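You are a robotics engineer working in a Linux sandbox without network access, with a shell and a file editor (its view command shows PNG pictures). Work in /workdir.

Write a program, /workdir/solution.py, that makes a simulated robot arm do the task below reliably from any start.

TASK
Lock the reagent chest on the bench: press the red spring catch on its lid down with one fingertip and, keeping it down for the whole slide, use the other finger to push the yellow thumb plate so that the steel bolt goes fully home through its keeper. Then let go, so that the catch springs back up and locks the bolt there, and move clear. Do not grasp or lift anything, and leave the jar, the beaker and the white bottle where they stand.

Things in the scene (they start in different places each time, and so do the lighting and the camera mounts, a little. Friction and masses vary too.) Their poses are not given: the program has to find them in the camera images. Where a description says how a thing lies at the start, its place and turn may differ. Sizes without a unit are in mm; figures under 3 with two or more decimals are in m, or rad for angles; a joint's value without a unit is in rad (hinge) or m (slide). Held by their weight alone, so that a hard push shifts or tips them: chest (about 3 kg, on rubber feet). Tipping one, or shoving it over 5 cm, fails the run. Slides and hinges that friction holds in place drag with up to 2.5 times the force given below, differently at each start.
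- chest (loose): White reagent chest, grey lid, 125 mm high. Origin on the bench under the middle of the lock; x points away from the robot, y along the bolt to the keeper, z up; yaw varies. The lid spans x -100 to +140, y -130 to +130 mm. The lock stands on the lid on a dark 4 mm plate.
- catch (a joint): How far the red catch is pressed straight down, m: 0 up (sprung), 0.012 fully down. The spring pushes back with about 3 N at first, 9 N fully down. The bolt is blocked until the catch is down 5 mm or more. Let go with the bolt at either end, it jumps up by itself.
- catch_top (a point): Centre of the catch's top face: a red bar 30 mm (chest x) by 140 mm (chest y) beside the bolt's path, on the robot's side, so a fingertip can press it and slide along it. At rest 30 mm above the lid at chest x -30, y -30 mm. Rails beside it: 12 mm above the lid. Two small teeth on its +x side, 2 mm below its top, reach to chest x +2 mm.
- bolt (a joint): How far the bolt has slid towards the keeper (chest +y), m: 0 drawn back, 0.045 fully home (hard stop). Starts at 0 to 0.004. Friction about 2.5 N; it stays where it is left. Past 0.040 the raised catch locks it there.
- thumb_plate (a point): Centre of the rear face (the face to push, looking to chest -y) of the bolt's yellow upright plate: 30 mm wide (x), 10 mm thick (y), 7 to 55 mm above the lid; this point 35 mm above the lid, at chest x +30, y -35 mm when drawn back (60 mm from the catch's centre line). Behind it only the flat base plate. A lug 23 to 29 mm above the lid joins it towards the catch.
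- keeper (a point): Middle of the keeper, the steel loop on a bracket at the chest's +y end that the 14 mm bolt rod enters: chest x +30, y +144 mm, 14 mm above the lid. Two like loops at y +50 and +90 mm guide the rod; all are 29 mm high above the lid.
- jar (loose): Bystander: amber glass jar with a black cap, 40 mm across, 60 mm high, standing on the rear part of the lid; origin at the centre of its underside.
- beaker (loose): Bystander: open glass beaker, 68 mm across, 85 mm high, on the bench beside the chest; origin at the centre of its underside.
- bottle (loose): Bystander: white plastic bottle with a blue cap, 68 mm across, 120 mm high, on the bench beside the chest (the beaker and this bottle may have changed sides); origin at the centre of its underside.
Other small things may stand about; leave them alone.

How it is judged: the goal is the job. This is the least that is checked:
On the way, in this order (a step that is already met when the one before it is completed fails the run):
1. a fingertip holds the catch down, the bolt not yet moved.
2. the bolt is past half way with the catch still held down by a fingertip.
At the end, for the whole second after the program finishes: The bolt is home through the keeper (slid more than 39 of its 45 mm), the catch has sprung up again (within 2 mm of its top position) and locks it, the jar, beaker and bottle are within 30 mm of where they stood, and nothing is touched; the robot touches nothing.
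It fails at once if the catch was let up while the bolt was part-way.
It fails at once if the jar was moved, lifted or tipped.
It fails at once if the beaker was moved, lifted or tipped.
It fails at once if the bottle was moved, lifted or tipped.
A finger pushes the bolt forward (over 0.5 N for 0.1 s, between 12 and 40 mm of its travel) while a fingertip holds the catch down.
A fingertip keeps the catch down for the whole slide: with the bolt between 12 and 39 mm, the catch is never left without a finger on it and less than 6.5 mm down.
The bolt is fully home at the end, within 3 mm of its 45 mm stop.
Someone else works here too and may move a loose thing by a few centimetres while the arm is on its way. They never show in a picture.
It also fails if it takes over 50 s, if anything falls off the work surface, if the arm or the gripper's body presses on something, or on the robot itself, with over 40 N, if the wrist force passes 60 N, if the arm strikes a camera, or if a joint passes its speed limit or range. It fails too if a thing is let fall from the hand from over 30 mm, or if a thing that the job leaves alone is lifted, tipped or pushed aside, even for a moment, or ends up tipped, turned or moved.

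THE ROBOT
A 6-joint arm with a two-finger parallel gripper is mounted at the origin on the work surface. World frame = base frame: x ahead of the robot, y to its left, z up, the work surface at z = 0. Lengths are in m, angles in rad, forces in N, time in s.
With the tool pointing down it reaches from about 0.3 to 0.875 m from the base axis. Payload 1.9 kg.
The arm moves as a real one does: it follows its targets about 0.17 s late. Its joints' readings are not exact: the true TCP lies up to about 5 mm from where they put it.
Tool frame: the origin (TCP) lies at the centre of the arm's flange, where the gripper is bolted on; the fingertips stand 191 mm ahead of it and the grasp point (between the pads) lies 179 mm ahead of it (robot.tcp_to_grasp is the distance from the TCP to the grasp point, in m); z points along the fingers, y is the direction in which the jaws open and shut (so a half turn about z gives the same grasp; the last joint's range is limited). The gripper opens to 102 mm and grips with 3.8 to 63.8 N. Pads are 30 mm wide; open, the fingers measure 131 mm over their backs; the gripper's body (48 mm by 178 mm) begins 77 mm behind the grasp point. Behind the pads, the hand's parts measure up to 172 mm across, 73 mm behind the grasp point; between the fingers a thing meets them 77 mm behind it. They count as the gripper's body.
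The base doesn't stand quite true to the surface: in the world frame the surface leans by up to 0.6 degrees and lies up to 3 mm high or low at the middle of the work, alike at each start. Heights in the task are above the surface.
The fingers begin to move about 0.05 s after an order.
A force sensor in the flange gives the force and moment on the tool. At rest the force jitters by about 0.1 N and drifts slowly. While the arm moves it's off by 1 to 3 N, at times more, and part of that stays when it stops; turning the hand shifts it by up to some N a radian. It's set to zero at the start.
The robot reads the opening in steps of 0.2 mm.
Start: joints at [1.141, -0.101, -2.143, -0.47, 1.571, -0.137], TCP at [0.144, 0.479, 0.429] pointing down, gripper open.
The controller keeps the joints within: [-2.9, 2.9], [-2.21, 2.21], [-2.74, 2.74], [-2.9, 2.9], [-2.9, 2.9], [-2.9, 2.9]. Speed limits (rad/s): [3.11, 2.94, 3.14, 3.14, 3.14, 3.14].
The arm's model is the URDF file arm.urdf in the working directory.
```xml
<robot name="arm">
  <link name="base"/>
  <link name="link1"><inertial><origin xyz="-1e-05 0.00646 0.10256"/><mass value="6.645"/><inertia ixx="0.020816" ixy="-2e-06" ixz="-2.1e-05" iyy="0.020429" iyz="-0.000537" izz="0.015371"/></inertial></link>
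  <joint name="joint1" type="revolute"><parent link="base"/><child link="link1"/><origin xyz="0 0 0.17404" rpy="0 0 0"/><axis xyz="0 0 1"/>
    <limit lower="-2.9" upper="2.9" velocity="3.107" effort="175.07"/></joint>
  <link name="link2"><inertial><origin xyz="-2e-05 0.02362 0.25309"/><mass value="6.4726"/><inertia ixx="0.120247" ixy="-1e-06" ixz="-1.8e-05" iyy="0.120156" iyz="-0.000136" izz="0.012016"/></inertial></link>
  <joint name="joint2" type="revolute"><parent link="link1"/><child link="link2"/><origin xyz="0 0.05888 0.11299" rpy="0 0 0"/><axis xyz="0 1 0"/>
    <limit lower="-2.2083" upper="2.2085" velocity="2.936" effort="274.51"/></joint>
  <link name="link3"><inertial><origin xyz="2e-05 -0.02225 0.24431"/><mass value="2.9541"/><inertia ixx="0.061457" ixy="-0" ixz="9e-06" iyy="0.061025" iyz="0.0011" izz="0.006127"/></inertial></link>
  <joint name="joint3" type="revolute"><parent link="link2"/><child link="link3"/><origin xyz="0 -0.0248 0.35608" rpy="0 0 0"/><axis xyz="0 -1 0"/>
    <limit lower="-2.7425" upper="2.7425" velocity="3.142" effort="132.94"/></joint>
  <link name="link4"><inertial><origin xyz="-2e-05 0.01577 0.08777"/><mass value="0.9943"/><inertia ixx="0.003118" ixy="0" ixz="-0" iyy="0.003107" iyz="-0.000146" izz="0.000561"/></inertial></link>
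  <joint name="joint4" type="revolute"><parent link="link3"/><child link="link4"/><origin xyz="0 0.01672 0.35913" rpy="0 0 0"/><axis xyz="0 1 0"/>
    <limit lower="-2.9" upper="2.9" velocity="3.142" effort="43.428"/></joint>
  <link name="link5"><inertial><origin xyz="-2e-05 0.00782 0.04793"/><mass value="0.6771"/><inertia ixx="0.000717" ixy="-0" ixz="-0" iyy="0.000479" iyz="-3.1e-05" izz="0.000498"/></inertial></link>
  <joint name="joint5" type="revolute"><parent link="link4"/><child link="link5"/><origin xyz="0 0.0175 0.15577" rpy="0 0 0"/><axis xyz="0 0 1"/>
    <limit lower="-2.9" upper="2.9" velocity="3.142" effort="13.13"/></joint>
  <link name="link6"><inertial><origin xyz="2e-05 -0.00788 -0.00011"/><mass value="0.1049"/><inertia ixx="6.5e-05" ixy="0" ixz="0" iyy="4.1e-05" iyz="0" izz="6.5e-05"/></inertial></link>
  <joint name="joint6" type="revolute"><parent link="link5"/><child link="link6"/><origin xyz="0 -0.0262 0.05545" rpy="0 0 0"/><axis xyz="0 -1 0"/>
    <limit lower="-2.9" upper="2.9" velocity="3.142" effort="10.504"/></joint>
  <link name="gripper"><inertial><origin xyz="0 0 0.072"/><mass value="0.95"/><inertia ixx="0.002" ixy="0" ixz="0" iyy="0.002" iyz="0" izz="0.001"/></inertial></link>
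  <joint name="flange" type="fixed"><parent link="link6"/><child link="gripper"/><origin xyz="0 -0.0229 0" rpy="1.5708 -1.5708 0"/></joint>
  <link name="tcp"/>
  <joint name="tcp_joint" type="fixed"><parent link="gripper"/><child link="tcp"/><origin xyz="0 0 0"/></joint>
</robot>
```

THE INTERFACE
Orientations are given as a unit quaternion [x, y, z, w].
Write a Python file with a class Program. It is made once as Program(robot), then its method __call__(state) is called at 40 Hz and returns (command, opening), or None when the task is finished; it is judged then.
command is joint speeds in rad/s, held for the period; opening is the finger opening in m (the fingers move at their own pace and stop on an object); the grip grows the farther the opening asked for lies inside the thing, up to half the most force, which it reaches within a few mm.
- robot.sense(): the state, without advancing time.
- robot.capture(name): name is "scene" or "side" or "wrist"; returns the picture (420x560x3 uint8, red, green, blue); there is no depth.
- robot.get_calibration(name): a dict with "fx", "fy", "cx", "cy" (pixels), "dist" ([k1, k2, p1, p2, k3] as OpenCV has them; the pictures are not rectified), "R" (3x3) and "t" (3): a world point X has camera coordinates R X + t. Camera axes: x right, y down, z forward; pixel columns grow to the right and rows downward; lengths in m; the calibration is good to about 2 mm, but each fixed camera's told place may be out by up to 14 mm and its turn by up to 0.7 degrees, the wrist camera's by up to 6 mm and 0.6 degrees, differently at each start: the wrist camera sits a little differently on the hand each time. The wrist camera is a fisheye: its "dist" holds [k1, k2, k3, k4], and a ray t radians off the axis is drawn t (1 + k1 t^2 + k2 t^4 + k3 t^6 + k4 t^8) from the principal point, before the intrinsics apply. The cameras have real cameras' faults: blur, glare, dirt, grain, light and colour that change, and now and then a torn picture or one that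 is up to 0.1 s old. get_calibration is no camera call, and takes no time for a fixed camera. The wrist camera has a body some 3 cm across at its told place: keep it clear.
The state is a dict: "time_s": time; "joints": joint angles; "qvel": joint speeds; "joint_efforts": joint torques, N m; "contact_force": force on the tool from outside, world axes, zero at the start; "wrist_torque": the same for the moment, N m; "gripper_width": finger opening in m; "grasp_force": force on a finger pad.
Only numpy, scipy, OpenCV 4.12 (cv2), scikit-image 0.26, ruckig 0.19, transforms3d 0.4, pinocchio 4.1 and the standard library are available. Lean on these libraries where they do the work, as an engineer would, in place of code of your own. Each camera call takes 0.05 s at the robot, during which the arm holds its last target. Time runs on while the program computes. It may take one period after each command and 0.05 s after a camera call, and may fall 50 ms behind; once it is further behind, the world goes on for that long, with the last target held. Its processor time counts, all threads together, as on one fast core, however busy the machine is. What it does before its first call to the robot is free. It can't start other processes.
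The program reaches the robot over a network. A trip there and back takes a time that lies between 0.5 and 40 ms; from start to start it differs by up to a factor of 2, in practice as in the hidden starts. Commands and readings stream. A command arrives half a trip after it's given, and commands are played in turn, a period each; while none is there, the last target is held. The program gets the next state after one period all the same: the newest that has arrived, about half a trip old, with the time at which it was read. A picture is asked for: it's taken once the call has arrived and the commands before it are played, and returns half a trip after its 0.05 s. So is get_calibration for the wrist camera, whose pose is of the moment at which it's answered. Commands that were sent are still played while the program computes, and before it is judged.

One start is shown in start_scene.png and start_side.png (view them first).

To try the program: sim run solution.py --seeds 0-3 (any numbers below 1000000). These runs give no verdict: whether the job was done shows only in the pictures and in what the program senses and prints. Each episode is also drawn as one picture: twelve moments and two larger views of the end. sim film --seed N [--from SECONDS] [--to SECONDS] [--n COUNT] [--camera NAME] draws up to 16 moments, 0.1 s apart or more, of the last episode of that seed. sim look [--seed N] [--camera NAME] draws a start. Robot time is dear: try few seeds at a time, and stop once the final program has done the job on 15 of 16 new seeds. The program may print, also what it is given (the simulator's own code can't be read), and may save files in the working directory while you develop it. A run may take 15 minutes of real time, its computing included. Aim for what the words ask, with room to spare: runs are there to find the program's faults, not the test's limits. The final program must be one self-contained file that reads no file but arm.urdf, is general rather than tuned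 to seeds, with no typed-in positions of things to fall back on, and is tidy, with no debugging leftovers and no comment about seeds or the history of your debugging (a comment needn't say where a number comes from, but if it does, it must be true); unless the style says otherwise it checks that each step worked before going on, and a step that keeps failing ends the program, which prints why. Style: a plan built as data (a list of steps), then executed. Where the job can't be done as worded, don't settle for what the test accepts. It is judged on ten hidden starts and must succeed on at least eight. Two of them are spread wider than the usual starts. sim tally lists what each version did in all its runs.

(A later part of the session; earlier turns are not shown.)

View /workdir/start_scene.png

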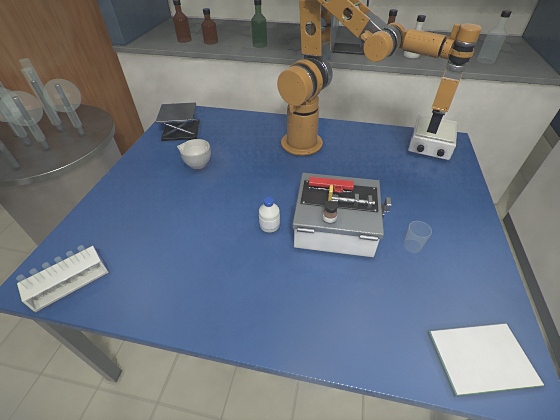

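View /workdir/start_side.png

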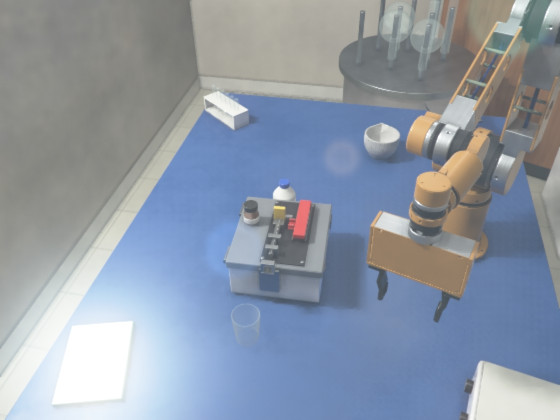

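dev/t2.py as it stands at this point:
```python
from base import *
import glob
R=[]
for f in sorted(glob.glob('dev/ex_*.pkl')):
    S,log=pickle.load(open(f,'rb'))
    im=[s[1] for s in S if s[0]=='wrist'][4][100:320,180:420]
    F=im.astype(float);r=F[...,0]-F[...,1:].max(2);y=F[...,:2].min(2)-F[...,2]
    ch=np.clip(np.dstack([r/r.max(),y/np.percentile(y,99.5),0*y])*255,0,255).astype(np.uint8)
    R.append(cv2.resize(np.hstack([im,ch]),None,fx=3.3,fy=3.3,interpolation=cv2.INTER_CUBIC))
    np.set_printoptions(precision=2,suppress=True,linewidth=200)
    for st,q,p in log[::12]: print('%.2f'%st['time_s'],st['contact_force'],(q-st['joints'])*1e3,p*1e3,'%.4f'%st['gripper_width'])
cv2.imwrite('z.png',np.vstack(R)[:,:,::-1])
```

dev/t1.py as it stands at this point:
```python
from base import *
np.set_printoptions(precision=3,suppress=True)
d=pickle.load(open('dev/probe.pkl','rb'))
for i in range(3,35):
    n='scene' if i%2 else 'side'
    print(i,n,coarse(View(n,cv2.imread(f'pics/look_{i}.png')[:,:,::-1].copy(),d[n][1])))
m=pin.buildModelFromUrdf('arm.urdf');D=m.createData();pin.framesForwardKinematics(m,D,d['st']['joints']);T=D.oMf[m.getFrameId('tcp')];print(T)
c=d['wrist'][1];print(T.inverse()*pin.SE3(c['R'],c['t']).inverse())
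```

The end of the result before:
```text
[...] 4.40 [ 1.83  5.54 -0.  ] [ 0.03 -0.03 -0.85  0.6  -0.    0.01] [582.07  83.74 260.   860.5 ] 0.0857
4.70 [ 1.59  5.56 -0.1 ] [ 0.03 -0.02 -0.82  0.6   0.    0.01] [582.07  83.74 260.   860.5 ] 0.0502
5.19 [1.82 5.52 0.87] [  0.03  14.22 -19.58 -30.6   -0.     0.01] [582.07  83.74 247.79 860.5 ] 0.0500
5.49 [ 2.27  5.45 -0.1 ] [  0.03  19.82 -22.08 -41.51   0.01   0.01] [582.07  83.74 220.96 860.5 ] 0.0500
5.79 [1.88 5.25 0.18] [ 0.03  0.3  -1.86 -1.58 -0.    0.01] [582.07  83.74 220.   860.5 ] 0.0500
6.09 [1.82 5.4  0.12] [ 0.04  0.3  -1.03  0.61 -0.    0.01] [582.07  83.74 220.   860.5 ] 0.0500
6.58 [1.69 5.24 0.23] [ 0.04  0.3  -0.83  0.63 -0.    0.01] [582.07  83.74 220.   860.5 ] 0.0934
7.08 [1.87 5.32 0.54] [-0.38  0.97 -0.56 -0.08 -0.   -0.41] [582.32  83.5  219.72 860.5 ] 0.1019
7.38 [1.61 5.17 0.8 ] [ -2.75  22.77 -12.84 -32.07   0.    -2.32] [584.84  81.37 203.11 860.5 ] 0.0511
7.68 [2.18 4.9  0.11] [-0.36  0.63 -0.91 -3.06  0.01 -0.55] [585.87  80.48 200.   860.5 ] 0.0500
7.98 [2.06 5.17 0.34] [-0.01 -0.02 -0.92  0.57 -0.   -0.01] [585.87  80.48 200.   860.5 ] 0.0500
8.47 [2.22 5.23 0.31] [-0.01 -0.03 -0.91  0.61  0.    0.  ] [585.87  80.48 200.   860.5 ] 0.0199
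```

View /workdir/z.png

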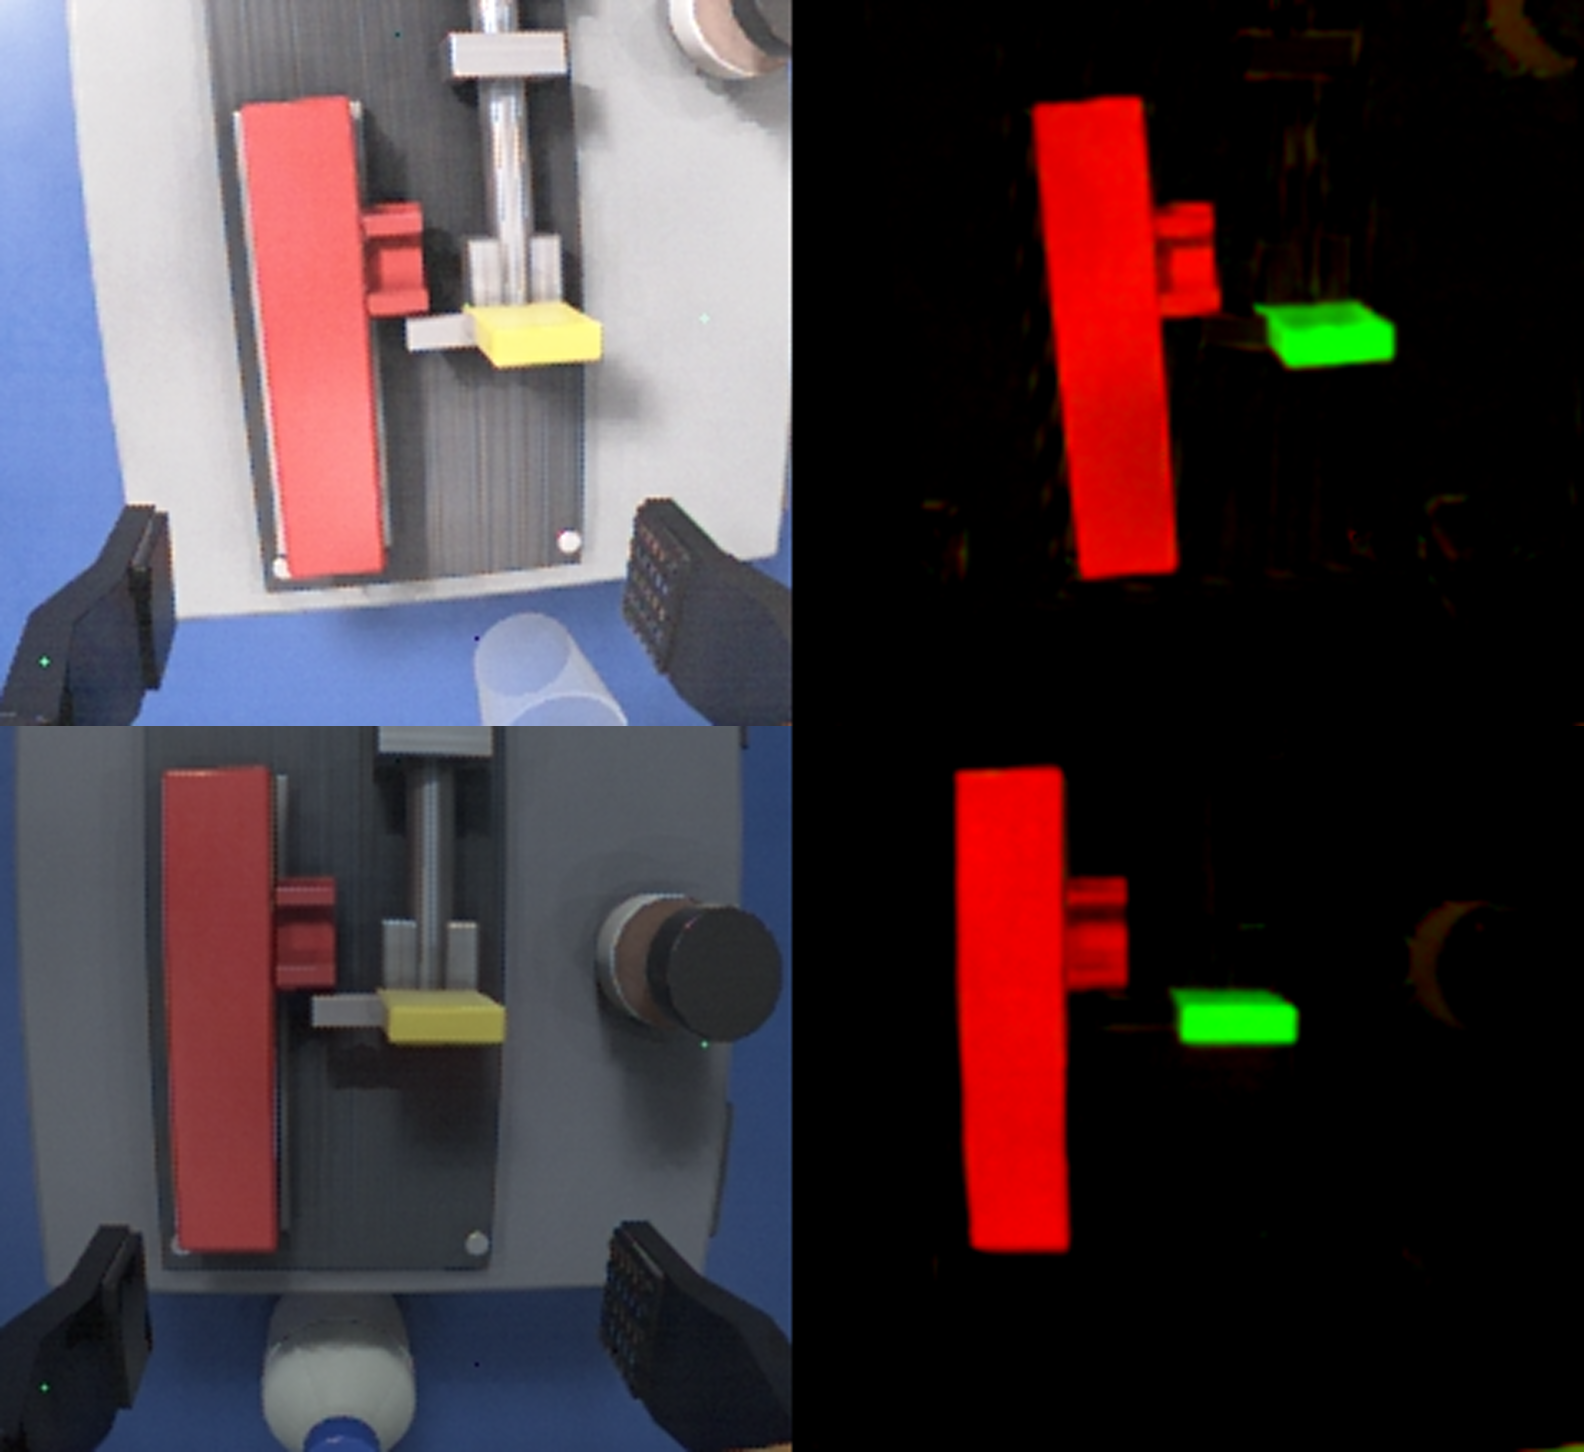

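```bash
cd /workdir; cat > solution.py <<'E'
"""Lock the reagent chest.

The hand points down with its jaws across the lock, opened so that one fingertip
stands on the red catch and the other behind the yellow thumb plate. Lowering the
hand presses the catch; moving it along the chest then drives the bolt home.

The job is the list PLAN near the end of the file, which Program executes.
Units are m, rad, N and s. A hand pose is [x, y, z, yaw]: the point midway between
the fingertips and the heading of the axis along which the jaws open.
"""
import itertools
from collections import deque
from dataclasses import dataclass, field, replace
from typing import Callable, Optional

import cv2
import numpy as np
import pinocchio as pin
import ruckig
from scipy import ndimage, optimize

cv2.setNumThreads(1)

# The robot.
PERIOD = 0.025
TIME_LIMIT = 47.0
TCP_TO_TIP = 0.191
TIP_THICKNESS = 0.008
FINGER_HALF_WIDTH = 0.015
FULL_OPENING = 0.102
TOOL_DOWN = np.array([[0.0, 1.0, 0.0], [1.0, 0.0, 0.0], [0.0, 0.0, -1.0]])
UP = np.array([0.0, 0.0, 1.0])

# The lock in the chest's frame; a box is its lowest and its highest corner.
LID = 0.125
CATCH_BOX = np.array([[-0.045, -0.100, LID + 0.016], [-0.015, 0.040, LID + 0.030]])
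PLATE_BOX = np.array([[0.015, -0.035, LID + 0.007], [0.045, -0.025, LID + 0.055]])
CATCH_TOP = CATCH_BOX[1, 2]
PLATE_FACE = PLATE_BOX[0, 1]
BOLT_TRAVEL = 0.045
WORK_OPENING = PLATE_BOX[:, 0].mean() - CATCH_BOX[:, 0].mean() - TIP_THICKNESS


class StepFailed(Exception):
    """A step's check did not pass; the message says why."""


def require(condition, reason):
    if not condition:
        raise StepFailed(reason)


def rot_z(angle):
    return pin.rpy.rpyToMatrix(0.0, 0.0, angle)


# ------------------------------------------------------------------ vision

@dataclass(frozen=True)
class Chest:
    """Where the chest stands and how far its bolt has slid."""
    x: float
    y: float
    z: float
    yaw: float
    bolt: float

    @property
    def along(self):
        """The direction in which the bolt goes home."""
        return rot_z(self.yaw)[:, 1]

    def to_world(self, points):
        return np.asarray(points) @ rot_z(self.yaw).T + [self.x, self.y, self.z]

    def to_local(self, points):
        return (np.asarray(points) - [self.x, self.y, self.z]) @ rot_z(self.yaw)


class View:
    """A picture, reduced to how red and how yellow each pixel is, and its camera."""

    def __init__(self, image, calibration, fisheye):
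        self.lens = cv2.fisheye if fisheye else cv2
        self.matrix = np.array([[calibration["fx"], 0.0, calibration["cx"]],
                                [0.0, calibration["fy"], calibration["cy"]],
                                [0.0, 0.0, 1.0]])
        self.dist = np.asarray(calibration["dist"], float)
        self.pose = pin.SE3(np.asarray(calibration["R"]), np.asarray(calibration["t"])).inverse()
        self.image = cv2.GaussianBlur(image, (0, 0), 0.8)
        red, green, blue = cv2.split(self.image.astype(np.float32))
        self.redness = np.maximum(red - np.maximum(green, blue), 0.0)
        self.yellowness = np.maximum(np.minimum(red, green) - blue, 0.0)

    def corrected_pose(self, mount_error):
        """The camera's pose after a shift and a turn (rotation vector) in its own axes."""
        return self.pose * pin.SE3(pin.exp3(mount_error[3:]), mount_error[:3])

    def project(self, points, mount_error):
        pose = self.corrected_pose(mount_error)
        seen = (np.atleast_2d(points) - pose.translation) @ pose.rotation
        pixels, _ = self.lens.projectPoints(seen[:, None], np.zeros(3), np.zeros(3),
                                            self.matrix, self.dist)
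        return pixels[:, 0]

    def lay_on_plane(self, mask, height, mount_error):
        """The world points at the given height that the mask's pixels look at."""
        pose = self.corrected_pose(mount_error)
        pixels = np.ascontiguousarray(np.argwhere(mask)[:, None, ::-1], dtype=float)
        flat = self.lens.undistortPoints(pixels, self.matrix, self.dist)[:, 0]
        rays = np.c_[flat, np.ones(len(flat))] @ pose.rotation.T
        return pose.translation + rays * (height - pose.translation[2]) / rays[:, 2:]


def spot_lock(view, mount_error):
    """A rough Chest from a red bar of the catch's size with yellow beside it, or None."""
    hue, saturation, value = cv2.split(cv2.cvtColor(view.image, cv2.COLOR_RGB2HSV))
    for least_saturation in (80, 50, 30):
        coloured = (saturation > least_saturation) & (value > 30)
        red = coloured & ((hue < 6) | (hue > 160))
        yellow = coloured & (hue > 19) & (hue < 40)
        if not yellow.any():
            continue
        yellow_points = view.lay_on_plane(yellow, LID + 0.045, mount_error)
        _, labels, stats, _ = cv2.connectedComponentsWithStats(red.astype(np.uint8))
        found = []
        for label in 1 + np.flatnonzero(stats[1:, cv2.CC_STAT_AREA] > 60):
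            bar = view.lay_on_plane(labels == label, CATCH_TOP, mount_error)[:, :2]
            centre = bar.mean(axis=0)
            variances, axes = np.linalg.eigh(np.cov(bar.T))
            width, length = np.sqrt(12 * np.abs(variances))
            if not (0.2 < np.linalg.norm(centre) < 0.9 and 0.1 < length < 0.18
                    and 0.02 < width < 0.07):
                continue
            for across in (axes[:, 0], -axes[:, 0]):
                yaw = np.arctan2(across[1], across[0])
                origin = centre - (rot_z(yaw) @ CATCH_BOX.mean(axis=0))[:2]
                chest = Chest(*origin, 0.0, yaw, 0.0)
                aside, slid, _ = (chest.to_local(yellow_points) - PLATE_BOX.mean(axis=0)).T
                on_path = (np.abs(aside) < 0.025) & (slid > -0.025) & (slid < BOLT_TRAVEL + 0.025)
                if on_path.sum() >= 10:
                    found.append((on_path.sum(), replace(chest, bolt=np.median(slid[on_path]))))
        if found:
            return max(found, key=lambda entry: entry[0])[1]
    return None


def box_outline(box, eye, spacing=0.003):
    """Points on a box's silhouette as seen from eye, and the edge's direction at each."""
    faces_seen = np.array([eye < box[0], eye > box[1]])
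    points, directions = [], []
    for axis, i, j in itertools.product(range(3), (0, 1), (0, 1)):
        u, v = (axis + 1) % 3, (axis + 2) % 3
        if faces_seen[i, u] != faces_seen[j, v]:
            count = int((box[1, axis] - box[0, axis]) / spacing)
            edge = np.empty((count, 3))
            edge[:, axis] = np.linspace(*box[:, axis], count + 2)[1:-1]
            edge[:, u], edge[:, v] = box[i, u], box[j, v]
            points.append(edge)
            directions.append(np.tile(np.eye(3)[axis], (count, 1)))
    return np.vstack(points), np.vstack(directions)


class Outline:
    """The silhouette of one coloured box, paired with the edges found near it in a view."""

    def __init__(self, view, colour, box, on_bolt, chest, mount_error, reach):
        self.view = view
        self.slide = np.array([0.0, float(on_bolt), 0.0])
        eye = chest.to_local(view.corrected_pose(mount_error).translation)
        points, directions = box_outline(box, eye - self.slide * chest.bolt)
        pixels = self.pixels(points, chest, mount_error)
        tangents = self.pixels(points + 0.001 * directions, chest, mount_error) - pixels
        normals = tangents[:, ::-1] * [1, -1] / np.linalg.norm(tangents, axis=1, keepdims=True)
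        outward = pixels - self.pixels(box.mean(axis=0), chest, mount_error)
        normals *= np.sign(np.sum(normals * outward, axis=1, keepdims=True))

        # The edge is where the colour falls most steeply on the way out.
        steps = np.arange(-reach, reach + 0.1, 0.25)
        samples = pixels[:, None] + steps[:, None] * normals[:, None]
        profiles = ndimage.map_coordinates(colour, [samples[..., 1], samples[..., 0]], order=1)
        fall = -ndimage.gaussian_filter1d(profiles, 3, order=1, mode="nearest") / 0.25
        steepest = fall.max(axis=1)
        clear = steepest > max(2.0, 0.3 * np.percentile(steepest, 80))

        self.expected = len(points)
        self.points, self.normals = points[clear], normals[clear]
        self.edges = samples[clear, fall[clear].argmax(axis=1)]

    def pixels(self, points, chest, mount_error):
        return self.view.project(chest.to_world(points + self.slide * chest.bolt), mount_error)

    def errors(self, chest, mount_error):
        """Pixels from the silhouette to each edge found."""
        if not len(self.points):
            return np.zeros(0)
        offsets = self.edges - self.pixels(self.points, chest, mount_error)
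        return np.sum(offsets * self.normals, axis=1)

    def agreement(self, chest, mount_error):
        """The share of the silhouette that lies on an edge."""
        return np.sum(np.abs(self.errors(chest, mount_error)) < 1.5) / self.expected


def fit_lock(views, chest, mount_error, free, fit_mount=False):
    """Fit the outlines of catch and thumb plate to wrist views.

    Varies the Chest fields named in free and, if asked, the camera's mounting error.
    Returns the chest, the mounting error and the agreement of the worst outline.
    """
    leeway = {"x": 0.05, "y": 0.05, "z": 0.003, "yaw": 0.3, "bolt": 0.05}
    scale = np.array([leeway[name] for name in free] + fit_mount * ([0.002] * 3 + [0.004] * 3))

    def unpack(unknowns):
        change = unknowns * scale
        fields = {name: getattr(chest, name) + delta for name, delta in zip(free, change)}
        return replace(chest, **fields), mount_error + (change[len(free):] if fit_mount else 0.0)

    def residuals(unknowns, outlines):
        model = unpack(unknowns)
        errors = np.concatenate([outline.errors(*model) for outline in outlines])
        return np.r_[np.sign(errors) * np.sqrt(np.log1p(errors ** 2)), unknowns]

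    unknowns = np.zeros(len(scale))
    for reach in (14, 6, 3):
        outlines = [Outline(view, colour, box, on_bolt, *unpack(unknowns), reach)
                    for view in views
                    for colour, box, on_bolt in ((view.redness, CATCH_BOX, False),
                                                 (view.yellowness, PLATE_BOX, True))]
        unknowns = optimize.least_squares(residuals, unknowns, args=(outlines,), x_scale="jac",
                                          ftol=1e-4, max_nfev=25).x
    model = unpack(unknowns)
    return *model, min(outline.agreement(*model) for outline in outlines)


# ------------------------------------------------------------------ motion

class Arm:
    """Moves the downward-pointing hand. Motions are generators of joint speeds."""

    def __init__(self):
        self.model = pin.buildModelFromUrdf("arm.urdf")
        self.data = self.model.createData()
        self.tcp = self.model.getFrameId("tcp")
        self.state = None
        self.joint_target = None
        self.target = None
        self.opening = FULL_OPENING
        self.forces = deque(maxlen=6)
        self.force_zero = np.zeros(3)

    def update(self, state):
        self.state = state
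        self.forces.append(np.asarray(state["contact_force"]))
        if self.target is None:
            self.joint_target = np.array(state["joints"])
            self.target = self.pose

    def tcp_at(self, joints):
        pin.forwardKinematics(self.model, self.data, np.asarray(joints))
        return pin.updateFramePlacement(self.model, self.data, self.tcp)

    @property
    def pose(self):
        """The hand pose according to the joint readings."""
        tcp = self.tcp_at(self.state["joints"])
        return np.r_[tcp.act(TCP_TO_TIP * UP), np.arctan2(tcp.rotation[1, 1], tcp.rotation[0, 1])]

    @property
    def force(self):
        """The force on the hand since it was last zeroed, lightly smoothed."""
        return np.mean(list(self.forces)[-2:], axis=0) - self.force_zero

    def zero_force(self):
        self.force_zero = np.mean(self.forces, axis=0)

    def aim(self, pose):
        """The joint speeds that take the target to a nearby hand pose in one period."""
        goal = pin.SE3(rot_z(pose[3]) @ TOOL_DOWN, pose[:3] + TCP_TO_TIP * UP)
        joints = self.joint_target.copy()
        for _ in range(3):
            error = pin.log6(self.tcp_at(joints).actInv(goal)).vector
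            jacobian = pin.computeFrameJacobian(self.model, self.data, joints, self.tcp)
            joints += np.linalg.solve(jacobian, error)
        speeds = (joints - self.joint_target) / PERIOD
        require(np.all(np.abs(joints) < self.model.upperPositionLimit - 0.03)
                and np.all(np.abs(speeds) < 0.85 * self.model.velocityLimit),
                "the move is beyond the arm's reach")
        self.joint_target, self.target = joints, pose
        return speeds

    def path(self, goal, speed):
        """Hand poses up to goal, planned in polar coordinates so as to swing round the base."""
        def polar(pose):
            return [np.hypot(pose[0], pose[1]), np.arctan2(pose[1], pose[0]), pose[2], pose[3]]

        request = ruckig.InputParameter(4)
        request.current_position, request.target_position = polar(self.target), polar(goal)
        request.max_velocity = [speed, min(0.8, speed / np.hypot(*goal[:2])), speed, 1.5]
        request.max_acceleration = [0.6, 1.5, 0.6, 4.0]
        request.max_jerk = [4.0, 10.0, 4.0, 25.0]
        trajectory = ruckig.Trajectory(4)
        ruckig.Ruckig(4).calculate(request, trajectory)
        for time in np.arange(PERIOD, trajectory.duration + PERIOD, PERIOD):
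            radius, bearing, z, yaw = trajectory.at_time(min(time, trajectory.duration))[0]
            yield np.array([radius * np.cos(bearing), radius * np.sin(bearing), z, yaw])

    def move(self, goal, speed=0.4):
        for pose in self.path(goal, speed):
            yield self.aim(pose)

    def shift(self, offset, speed):
        yield from self.move(self.target + np.r_[offset, 0.0], speed)

    def feel(self, direction, distance, speed, until):
        """Advance in a straight line; return the pose at which until() held, or None.

        The arm trails its target, so on a stop the target is drawn back to the hand.
        """
        start, heading = self.target, np.r_[direction, 0.0]
        trailing_periods = 10
        for count in range(int(max(distance, 0.0) / (speed * PERIOD)) + trailing_periods):
            yield self.aim(start + heading * min((count + 1) * speed * PERIOD, max(distance, 0.0)))
            if until():
                stopped = self.pose
                lead = max((self.target - stopped) @ heading, 0.0)
                for _ in range(2):
                    yield self.aim(self.target - heading * lead / 2)
                return stopped
        return None

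    def settle(self):
        """Wait until arm and fingers have been still for longer than a picture can be old."""
        still = 0
        for count in range(60):
            yield np.zeros(6)
            quiet = (np.abs(self.state["qvel"]).max() < 0.01
                     and abs(self.state["gripper_width"] - self.opening) < 0.001)
            still = still + 1 if quiet else 0
            if still >= 6 and count >= 10:
                return


# ------------------------------------------------------------------ steps

class Job:
    """What is known of the scene, and the actions that the plan is made of."""

    def __init__(self, robot, arm):
        self.robot, self.arm = robot, arm
        self.chest = None
        self.mount_error = np.zeros(6)
        self.camera_side = 1        # +1: the wrist camera is on the keeper's side of the hand
        self.catch_height = None    # hand height at which the fingertip met the catch
        self.bolt_part_way = False  # while true, the catch must not be let up

    def view(self, camera):
        return View(self.robot.capture(camera), self.robot.get_calibration(camera),
                    fisheye=camera == "wrist")

    def hand_pose(self, x, y, z, turn=0.0):
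        """The hand at a point of the chest's frame, with its jaws across the lock."""
        yaw = self.chest.yaw - (np.pi if self.camera_side < 0 else 0.0)
        return np.r_[self.chest.to_world([x, y, z]), yaw - self.camera_side * turn]

    def survey_pose(self, height, turn=0.0):
        """A pose from which the open fingers hide none of the lock."""
        return self.hand_pose(-0.04, -0.03 - 0.02 * self.camera_side, LID + height, turn)

    def pushing_y(self, bolt):
        """Chest y of the hand when its finger meets the thumb plate."""
        return PLATE_FACE + bolt - FINGER_HALF_WIDTH

    def look(self, free=("x", "y", "yaw")):
        """Come to rest and update the chest from the wrist camera."""
        yield from self.arm.settle()
        for _ in range(4):
            view = self.view("wrist")
            guesses = [self.chest]
            if spotted := spot_lock(view, self.mount_error):
                guesses.append(replace(self.chest, **{name: getattr(spotted, name) for name in free}))
            fits = [fit_lock([view], guess, self.mount_error, free) for guess in guesses]
            chest, _, agreement = max(fits, key=lambda fit: fit[2])
            if agreement > 0.4:
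                self.chest = chest
                return view
            yield np.zeros(6)
        raise StepFailed("the wrist camera cannot make out the lock")

    def rise(self, height):
        """Go straight up until the fingertips are at least this high above the lid."""
        yield from self.arm.shift(max(LID + height - self.arm.target[2], 0.0) * UP, 0.2)

    def find_chest(self, cameras):
        """Place the chest roughly, from the fixed cameras."""
        yield np.zeros(6)
        spotted = [spot_lock(self.view(camera), np.zeros(6)) for camera in cameras]
        spotted = [chest for chest in spotted if chest]
        require(spotted, "no fixed camera shows the lock")
        first, last = spotted[0], spotted[-1]
        self.chest = first
        if np.hypot(first.x - last.x, first.y - last.y) < 0.08:
            self.chest = replace(first, x=(first.x + last.x) / 2, y=(first.y + last.y) / 2)
        # A chest turned far to the left is worked with the hand half a turn round,
        # which keeps the last joint in range and the camera away from the forearm.
        self.camera_side = 1 if first.yaw - np.arctan2(first.y, first.x) < 0.85 else -1

    def survey(self, height, turns):
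        """See the lock with the hand turned several ways, which shows how the camera sits."""
        views = []
        for turn in turns:
            yield from self.arm.move(self.survey_pose(height, turn))
            views.append((yield from self.look(("x", "y", "z", "yaw", "bolt"))))
        chest, mount_error, agreement = fit_lock(views, replace(self.chest, z=0.0), np.zeros(6),
                                                 ("x", "y", "z", "yaw", "bolt"), fit_mount=True)
        require(agreement > 0.5 and np.linalg.norm(mount_error[:3]) < 0.014,
                "the views of the lock disagree")
        self.chest, self.mount_error = chest, mount_error

    def line_up(self, height, gap):
        """Hover with one finger over the catch and the other a gap behind the thumb plate."""
        def hover_pose():
            return self.hand_pose(0.0, self.pushing_y(self.chest.bolt) - gap, LID + height)

        yield from self.rise(height)
        self.arm.opening = WORK_OPENING
        for _ in range(3):
            yield from self.arm.move(hover_pose())
            yield from self.look()
            miss = hover_pose() - self.arm.target
            if np.linalg.norm(miss[:2]) < 0.002 and abs(miss[3]) < 0.02:
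                require(abs(self.arm.state["gripper_width"] - WORK_OPENING) < 0.002,
                        "the fingers did not reach their opening")
                return
        raise StepFailed("the hand does not come to rest over the lock")

    def lower(self, clearance, speed):
        """Go down to just above the catch and see that the lock is still there."""
        self.arm.zero_force()
        drop = self.arm.target[2] - (self.chest.z + CATCH_TOP + clearance)
        hit = yield from self.arm.feel(-UP, drop, speed, lambda: self.arm.force[2] > 4.0)
        require(hit is None, "a finger met something above the catch")
        before = self.chest.to_local(self.arm.target[:3])
        yield from self.look()
        require(np.linalg.norm(self.chest.to_local(self.arm.target[:3]) - before) < 0.004,
                "the chest has been moved")

    def press_catch(self, search, depth, speed):
        """Feel for the catch's top, press it, and check that its spring pushes back."""
        arm = self.arm
        arm.zero_force()
        touch = yield from arm.feel(-UP, search, speed, lambda: arm.force[2] > 2.0)
        require(touch is not None, "the fingertip did not meet the catch")
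        self.catch_height = touch[2]
        rest = arm.target[2] - (self.catch_height - depth)
        hit = yield from arm.feel(-UP, rest, speed, lambda: arm.force[2] > 16.0)
        require(hit is None, "the fingertip met something rigid")
        require(arm.force[2] > 4.5, "the catch's spring is not felt")

    def slide_bolt(self, speed, creep_speed, creep_zone):
        """Push the bolt along with the catch held, then creep on until the stop is felt."""
        arm, along = self.arm, self.chest.along
        drags = deque(maxlen=20)

        def to_go():
            return self.pushing_y(BOLT_TRAVEL) - self.chest.to_local(arm.target[:3])[1]

        def jammed():
            drags.append(-arm.force @ along)
            return drags[-1] > 26.0

        self.bolt_part_way = True
        jam = yield from arm.feel(along, to_go() - creep_zone, speed, jammed)
        require(jam is None, "the bolt is jammed")
        stop_force = np.percentile(drags, 80) + 4.0
        stop = yield from arm.feel(along, to_go() + creep_zone, creep_speed,
                                   lambda: -arm.force @ along > stop_force)
        require(stop is not None, "the bolt's stop was not felt")
        self.bolt_part_way = False

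    def release_catch(self, back_off, speed):
        """Leave the thumb plate, then lift and feel the catch follow the fingertip up."""
        arm = self.arm
        yield from arm.shift(-back_off * self.chest.along, 0.02)
        lift = self.catch_height + 0.004 - arm.target[2]
        parted = yield from arm.feel(UP, lift, speed, lambda: arm.force[2] < 1.5)
        require(parted is None or parted[2] > self.catch_height - 0.002,
                "the catch did not spring back up")

    def check_bolt(self, height, tolerance):
        """See from above that the bolt is home."""
        yield from self.rise(height)
        self.arm.opening = FULL_OPENING
        yield from self.arm.move(self.survey_pose(height))
        yield from self.look(("x", "y", "yaw", "bolt"))
        require(self.chest.bolt > BOLT_TRAVEL - tolerance,
                f"the bolt stands at {1000 * self.chest.bolt:.1f} mm")

    def move_clear(self, height):
        yield from self.rise(height)
        yield from self.arm.settle()
        require(self.arm.pose[2] > LID + height - 0.01, "the hand did not rise")


# ------------------------------------------------------------------ plan

@dataclass(frozen=True)
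class Step:
    """An action of Job with its arguments. Heights are of the fingertips above the lid."""
    name: str
    action: Callable
    args: dict = field(default_factory=dict)
    retry_from: Optional[str] = None  # where the plan resumes after a failure; None: here
    attempts: int = 3


PLAN = [
    Step("find the chest", Job.find_chest, dict(cameras=("scene", "side")), attempts=6),
    Step("raise the hand", Job.move_clear, dict(height=0.12)),
    Step("survey the lock", Job.survey, dict(height=0.12, turns=(0.0, np.pi / 2, 0.0))),
    Step("line up", Job.line_up, dict(height=0.08, gap=0.014)),
    Step("lower the hand", Job.lower, dict(clearance=0.012, speed=0.035), retry_from="line up"),
    Step("press the catch", Job.press_catch, dict(search=0.022, depth=0.0095, speed=0.01),
         retry_from="line up"),
    Step("slide the bolt", Job.slide_bolt, dict(speed=0.02, creep_speed=0.004, creep_zone=0.006)),
    Step("release the catch", Job.release_catch, dict(back_off=0.004, speed=0.01),
         retry_from="line up"),
    Step("check the bolt", Job.check_bolt, dict(height=0.1, tolerance=0.002), retry_from="line up"),
    Step("move clear", Job.move_clear, dict(height=0.16)),
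]


class Program:
    def __init__(self, robot):
        self.arm = Arm()
        self.job = Job(robot, self.arm)
        self.commands = self.execute(PLAN)

    def __call__(self, state):
        self.arm.update(state)
        if state["time_s"] > TIME_LIMIT:
            print("Stopped: out of time.")
            return None
        speeds = next(self.commands, None)
        return None if speeds is None else (speeds, self.arm.opening)

    def execute(self, plan):
        names = [step.name for step in plan]
        failures = dict.fromkeys(names, 0)
        index = 0
        while index < len(plan):
            step = plan[index]
            try:
                yield from step.action(self.job, **step.args)
                index += 1
            except StepFailed as reason:
                failures[step.name] += 1
                if failures[step.name] == step.attempts:
                    print(f"Stopped: '{step.name}' keeps failing: {reason}.")
                    return
                print(f"'{step.name}' failed: {reason}. Trying again.")
                index = names.index(step.retry_from or step.name)
        print(f"Locked: the bolt is seen at {1000 * self.job.chest.bolt:.1f} mm and the catch is up.")
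E
cat > dev/tail.py <<'E'

import pickle, os
_LOG=[];_SHOTS=[];_EV=[]
np.set_printoptions(precision=1,suppress=True,linewidth=200)
_fit=fit_lock
def fit_lock(views,chest,me,free,fit_mount=False):
    r=_fit(views,chest,me,free,fit_mount); c=r[0]
    _EV.append(('fit',len(_SHOTS),[c.x,c.y,c.z,c.yaw,c.bolt],r[1],r[2]))
    if VERBOSE or fit_mount: print('   fit',len(views),np.array([c.x,c.y,c.z,c.yaw,c.bolt])*1e3,r[1]*1e3 if fit_mount else '','%.2f'%r[2])
    return r
class _R:
    def __init__(s,r): s.r=r
    def capture(s,n): s.im=s.r.capture(n); return s.im
    def get_calibration(s,n):
        c=s.r.get_calibration(n); _SHOTS.append((n,s.im,c,s.r.sense())); return c
def _wrap(st):
    def a(job,**k):
        _EV.append(('step',st.name,job.arm.state['time_s']))
        try: yield from st.action(job,**k)
        finally:
            if job.chest and (VERBOSE or st.name.split()[0] in('press','slide','release')): print('%.1f'%job.arm.state['time_s'],st.name,job.chest.to_local(job.arm.pose[:3])*1e3,job.arm.force)
            if SNAP and st.name.split()[0] in('press','slide'): job.view('wrist')
    return replace(st,action=a)
PLAN=[_wrap(s) for s in PLAN]
_P=Program
class Program(_P):
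    def __init__(s,r): super().__init__(_R(r))
    def __call__(s,st):
        r=super().__call__(st)
        _LOG.append(np.r_[st['time_s'],s.arm.pose,s.arm.target,st['contact_force']-s.arm.force_zero,st['gripper_width']])
        if r is None:
            f='dev/log_%s_%d.pkl'%(TAG,int(abs(_SHOTS[0][2]['t'][0])*1e6)); print(f)
            pickle.dump((np.array(_LOG),_SHOTS,_EV),open(f,'wb'))
        return r
E
cat > dev/run.sh <<'E'
#!/bin/bash
# run.sh tag seeds verbose [extra python]
cd /workdir; (cat solution.py; echo "TAG='$1';VERBOSE=SNAP=$3"; echo "$4"; cat dev/tail.py) > dev/traced.py; sim run dev/traced.py --seeds $2
E
chmod +x dev/run.sh
cat > dev/t3.py <<'E'
import sys,glob,pickle,time; sys.path.insert(0,'.')
from solution import *
np.set_printoptions(precision=2,suppress=True,linewidth=200)
A=Arm()
for f in sorted(glob.glob('dev/ex_*.pkl')):
    for n,im,c,st,p in pickle.load(open(f,'rb'))[0]:
        if n!='wrist': continue
        t=time.process_time(); v=View(im,c,True); g=spot_lock(v,np.zeros(6)); ch,_,a=fit_lock([v],g,np.zeros(6),('x','y','z','yaw','bolt'))
        print(np.array(list(vars(g).values()))*1e3,np.array(list(vars(ch).values()))*1e3,'%.2f %.2fs'%(a,time.process_time()-t),A.tcp_at(st['joints']).actInv(v.pose).translation*1e3)
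d=pickle.load(open('dev/probe.pkl','rb'))
print([i for i in range(3,35) if not spot_lock(View(cv2.imread(f'pics/look_{i}.png')[:,:,::-1].copy(),d['scene' if i%2 else 'side'][1],False),np.zeros(6))])
E
python3 dev/t3.py
```

```text
[ 490.06  -30.99    0.   -335.38   -2.1 ] [ 484.54  -33.52    0.25 -295.79    1.63] 0.91 0.05s [ 81.82 -17.16  19.83]
[ 490.46  -30.44    0.   -335.07   -2.48] [ 484.81  -33.42   -0.15 -295.55    1.49] 0.91 0.04s [ 81.82 -17.16  19.84]
[ 490.34  -30.69    0.   -336.76   -2.15] [ 484.81  -33.46   -0.22 -296.14    1.54] 0.91 0.04s [ 81.82 -17.16  19.83]
[ 490.98  -29.79    0.   -337.15   -2.17] [ 485.17  -33.39   -0.86 -293.2     1.44] 0.59 0.03s [ 81.82 -17.16  19.83]
[ 491.04  -29.57    0.   -335.14   -2.58] [ 485.21  -33.4    -0.72 -294.92    1.61] 0.62 0.06s [ 81.82 -17.16  19.83]
[ 491.24  -29.47    0.   -335.28   -2.68] [ 485.33  -33.35   -1.29 -293.69    1.49] 0.54 0.05s [ 81.82 -17.16  19.84]
[ 491.95  -28.14    0.   -352.75   -3.58] [ 485.35  -33.38   -1.33 -296.09    1.68] 0.54 0.06s [ 81.82 -17.16  19.83]
[515.42 127.69   0.   827.13  -0.9 ] [514.65 122.34  -1.93 862.12   1.2 ] 0.55 0.06s [ 81.84 -17.16  19.83]
[515.64 127.79   0.   825.55  -0.34] [514.7  122.4   -2.45 865.16   1.21] 0.82 0.07s [ 81.82 -17.16  19.83]
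[515.58 127.94   0.   825.18  -0.43] [514.76 122.39  -2.38 864.66   1.3 ] 0.79 0.06s [ 81.82 -17.16  19.83]
[514.87 128.76   0.   824.92  -1.26] [514.24 122.65  -4.07 863.25   1.02] 0.68 0.07s [ 81.81 -17.16  19.83]
[514.7  128.9    0.   825.67  -1.62] [514.65 122.57  -2.65 862.34   1.45] 0.70 0.06s [ 81.82 -17.16  19.83]
[514.36 129.45   0.   821.07  -1.83] [514.28 122.75  -3.37 864.98   1.16] 0.68 0.06s [ 81.82 -17.16  19.82]
[514.83 128.92   0.   824.99  -1.17] [514.44 122.68  -2.76 864.55   1.37] 0.70 0.06s [ 81.82 -17.16  19.83]
[24]
```

```bash
cd /workdir; cat > dev/t4.py <<'E'
import sys,glob,pickle,time; sys.path.insert(0,'.')
from solution import *
np.set_printoptions(precision=1,suppress=True,linewidth=200)
R=[];Z=np.zeros(6)
for f in sorted(glob.glob('dev/ex_*.pkl')):
    W=[s for s in pickle.load(open(f,'rb'))[0] if s[0]=='wrist']
    for n,im,c,st,p in (W[0],W[4]):
        v=View(im,c,True); g=spot_lock(v,Z); ch,_,a=fit_lock([v],g,Z,('x','y','z','yaw','bolt'))
        big=cv2.resize(im,None,fx=4,fy=4,interpolation=cv2.INTER_CUBIC)
        for col,box,b in((v.redness,CATCH_BOX,0),(v.yellowness,PLATE_BOX,1)):
            o=Outline(v,col,box,b,ch,Z,4); print(o.errors(ch,Z))
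            for q in o.pixels(o.points,ch,Z): cv2.circle(big,tuple((q*4+1.5).astype(int)),2,(0,255,0),-1)
        R.append(big[460:1160,860:1500])
R.append(cv2.resize(cv2.imread('pics/look_24.png')[:,88:472,::-1],(640,700)));R.append(R[0]*0)
cv2.imwrite('z.png',np.vstack([np.hstack(R[:3]),np.hstack(R[3:])])[:,:,::-1])
E
python3 dev/t4.py
```

View /workdir/z.png

```text
[-0.3  0.   0.   0.2  0.3  0.3  0.3  0.3  0.  -0.3  0.   0.3  0.5  0.5  0.3  0.2  0.  -0.3 -0.3 -0.3  0.   0.2  0.  -0.2  0.3  0.2  0.2  0.2  0.   0.   0.  -0.2 -0.2  0.2  0.2  0.2  0.2  0.3  0.2
  0.   0.   0.3  0.3  0.2  0.   0.   0.   0.  -0.3  0.   0.2  0.3  0.   0.   0.   0.  -0.3 -0.3  0.   0.2  0.   0.   0.  -0.2 -0.3 -0.2  0.   0.   0.2  0.2  0.3  0.5  0.5  0.   0.  -0.3  0.   0.
  0.   0.   0.3  0.3  0.2  0.5  0.5  0.2  0.   0.   0.   0.   0.   0.  -0.5 -0.7 -1.  -0.7 -0.5 -0.7 -0.7 -0.2  0.   0.3  0.3  0.  -0.3 -0.2 -0.2  0.   0.   0. ]
[-0.5 -0.5 -0.5 -0.5 -0.5 -0.5 -0.5 -0.5 -0.5 -0.5 -0.5 -1.2 -1.3 -1.3 -1.3 -1.3 -1.3 -1.  -0.8 -1.  -2.2 -1.7 -0.8 -0.7 -0.5 -0.5 -2.5 -2.5 -2.3 -1.7 -1.  -0.8 -0.5 -0.5 -0.5 -0.5 -0.7 -0.8 -0.5
 -0.5 -0.8 -0.8 -0.5 -0.3 -0.2 -0.3 -0.3 -0.2 -0.2 -0.2 -0.3 -0.2 -0.2 -0.3 -0.5 -0.5]
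[ 0.5  0.5  0.2  0.   0.   0.   0.   0.3  0.5  0.5  0.5  0.2  0.2  0.  -0.2  0.3  0.5  0.5  0.3  0.   0.   0.   0.   0.   0.   0.   0.2  0.3  0.2  0.   0.  -0.2  0.   0.2  0.2  0.   0.  -0.3  0.
  0.3  0.   0.   0.  -0.3 -0.2  0.   0.   0.  -0.2 -0.3  0.   0.   0.   0.   0.   0.   0.   0.   0.   0.  -0.3 -0.2 -0.2  0.   0.   0.   0.   0.2 -0.2  0.   0.   0.2  0.3  0.3  0.   0.   0.   0.
  0.   0.   0.   0.3  0.3  0.2  0.2  0.2  0.   0.  -0.3 -0.2  0.   0.  -0.5 -0.5 -0.7 -0.5 -0.2 -0.5 -0.5  0.   0.  -0.2  0.   0.   0.   0.   0.  -0.3 -0.2]
[-0.8 -0.8 -0.8 -0.7 -0.5 -0.8 -0.8 -0.7 -0.7 -0.7 -0.8 -1.7 -2.  -1.7 -2.  -2.  -2.3 -2.  -2.  -2.  -3.2 -3.  -0.5 -0.7 -0.5 -0.5 -3.3 -3.  -3.  -2.7 -2.2 -1.7 -1.5 -1.5 -1.5 -1.5 -1.5 -1.5 -1.5
 -1.5 -1.5 -1.5 -1.  -0.2 -0.2 -0.2 -0.2 -0.3 -0.2 -0.3 -0.5 -0.8 -0.7 -0.8 -0.7 -0.7]
[-0.3  0.2  0.5  0.5  0.5  0.3  0.2  0.3  0.3  0.3  0.3  0.5  0.5  0.5  0.3  0.3  0.3  0.3  0.2  0.3 -0.3 -0.3 -0.3 -0.3 -0.2 -0.3 -0.2 -0.2 -0.2 -0.3 -0.2 -0.3 -0.2 -0.5 -0.5 -0.5 -0.5 -0.5 -0.5
 -0.5 -0.5 -0.5 -0.2 -0.5 -0.5 -1.  -1.5 -1.8 -1.5 -1.5 -1.5 -1.  -0.8 -1.  -1.7 -0.5 -0.3  0.   0.   0.   0.  -0.2 -0.3  0.  -0.3 -0.5 -0.2 -0.5 -0.5 -0.5 -0.5 -0.2 -0.2 -0.2 -0.2 -0.2 -0.3 -0.2
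 -0.3 -0.3 -0.2 -0.3  0.   0.   0.  -0.3 -0.3 -0.2 -0.2 -0.3 -0.3 -0.3 -0.3 -0.2 -0.2 -0.3 -0.2 -0.5 -0.2 -0.3 -0.5 -0.5 -0.3 -0.3 -0.2 -0.2 -0.2 -0.3 -0.2 -0.3  0.  -0.2  0.   0.  -0.3 -1.  -1.
 -0.7 -1. ]
[-1.  -1.  -1.  -1.  -1.  -0.8 -1.  -1.  -1.  -1.  -0.5 -1.5 -2.3 -2.3 -2.3 -2.2 -2.3 -2.3 -2.2 -2.3 -2.5 -2.3 -1.2  0.   0.   0.  -2.5 -2.3 -2.2 -2.  -2.  -1.7 -1.7 -1.8 -1.5 -1.5 -1.8 -1.5 -1.8
 -1.7 -2.  -2.  -1.8 -1.5 -1.2 -1.  -0.8 -0.5 -0.2 -0.3 -0.2 -0.3  0.   0.   0.   0. ]
[ 0.   0.2  0.5  0.5  0.5  0.5  0.5  0.5  0.5  0.5  0.5  0.5  0.5  0.5  0.3  0.2  0.5  0.5  0.5  0.5 -0.2 -0.3 -0.3 -0.5 -0.5 -0.5 -0.5 -0.7 -1.  -1.  -1.  -1.  -0.8 -0.7 -0.8 -0.5 -0.5 -0.3 -0.3
 -0.3 -0.3 -0.2 -0.3 -0.5 -0.5 -1.3 -1.7 -1.8 -1.5 -1.5 -1.3 -1.  -0.7 -1.5 -1.7 -1.3 -1.  -0.8 -0.8 -0.7 -0.8 -0.8 -0.7 -0.7 -0.8 -0.7 -0.8 -0.5 -0.8 -0.7 -0.5 -0.2 -0.3 -0.3 -0.3  0.   0.   0.
 -0.3 -0.2 -0.5 -0.5 -0.5 -0.5 -0.5 -0.3 -0.5 -0.2 -0.3 -0.2 -0.2 -0.2 -0.2 -0.3 -0.3 -0.5 -0.5 -0.5 -0.5 -0.5 -0.5 -0.5 -0.5 -0.7 -0.7 -0.8 -0.8 -0.8 -0.7 -0.7 -0.8 -0.5 -0.3  0.   0.   0.  -0.8
 -0.7 -0.8 -0.8]
[-1.2 -1.  -1.  -1.  -1.  -1.  -1.  -1.  -1.  -1.3 -0.8 -1.2 -1.2 -1.2 -1.2 -1.5 -1.5 -1.2 -1.5 -1.3 -3.  -2.8 -1.8  0.3  0.3  0.3 -3.  -3.  -3.  -3.  -3.  -2.8 -2.8 -2.5 -2.5 -2.2 -2.2 -2.  -2.
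 -2.  -2.  -1.  -0.7 -0.7 -0.5 -0.5 -0.3 -0.2 -0.2 -0.5 -0.3 -0.3 -0.2 -0.2  0.   0. ]
```

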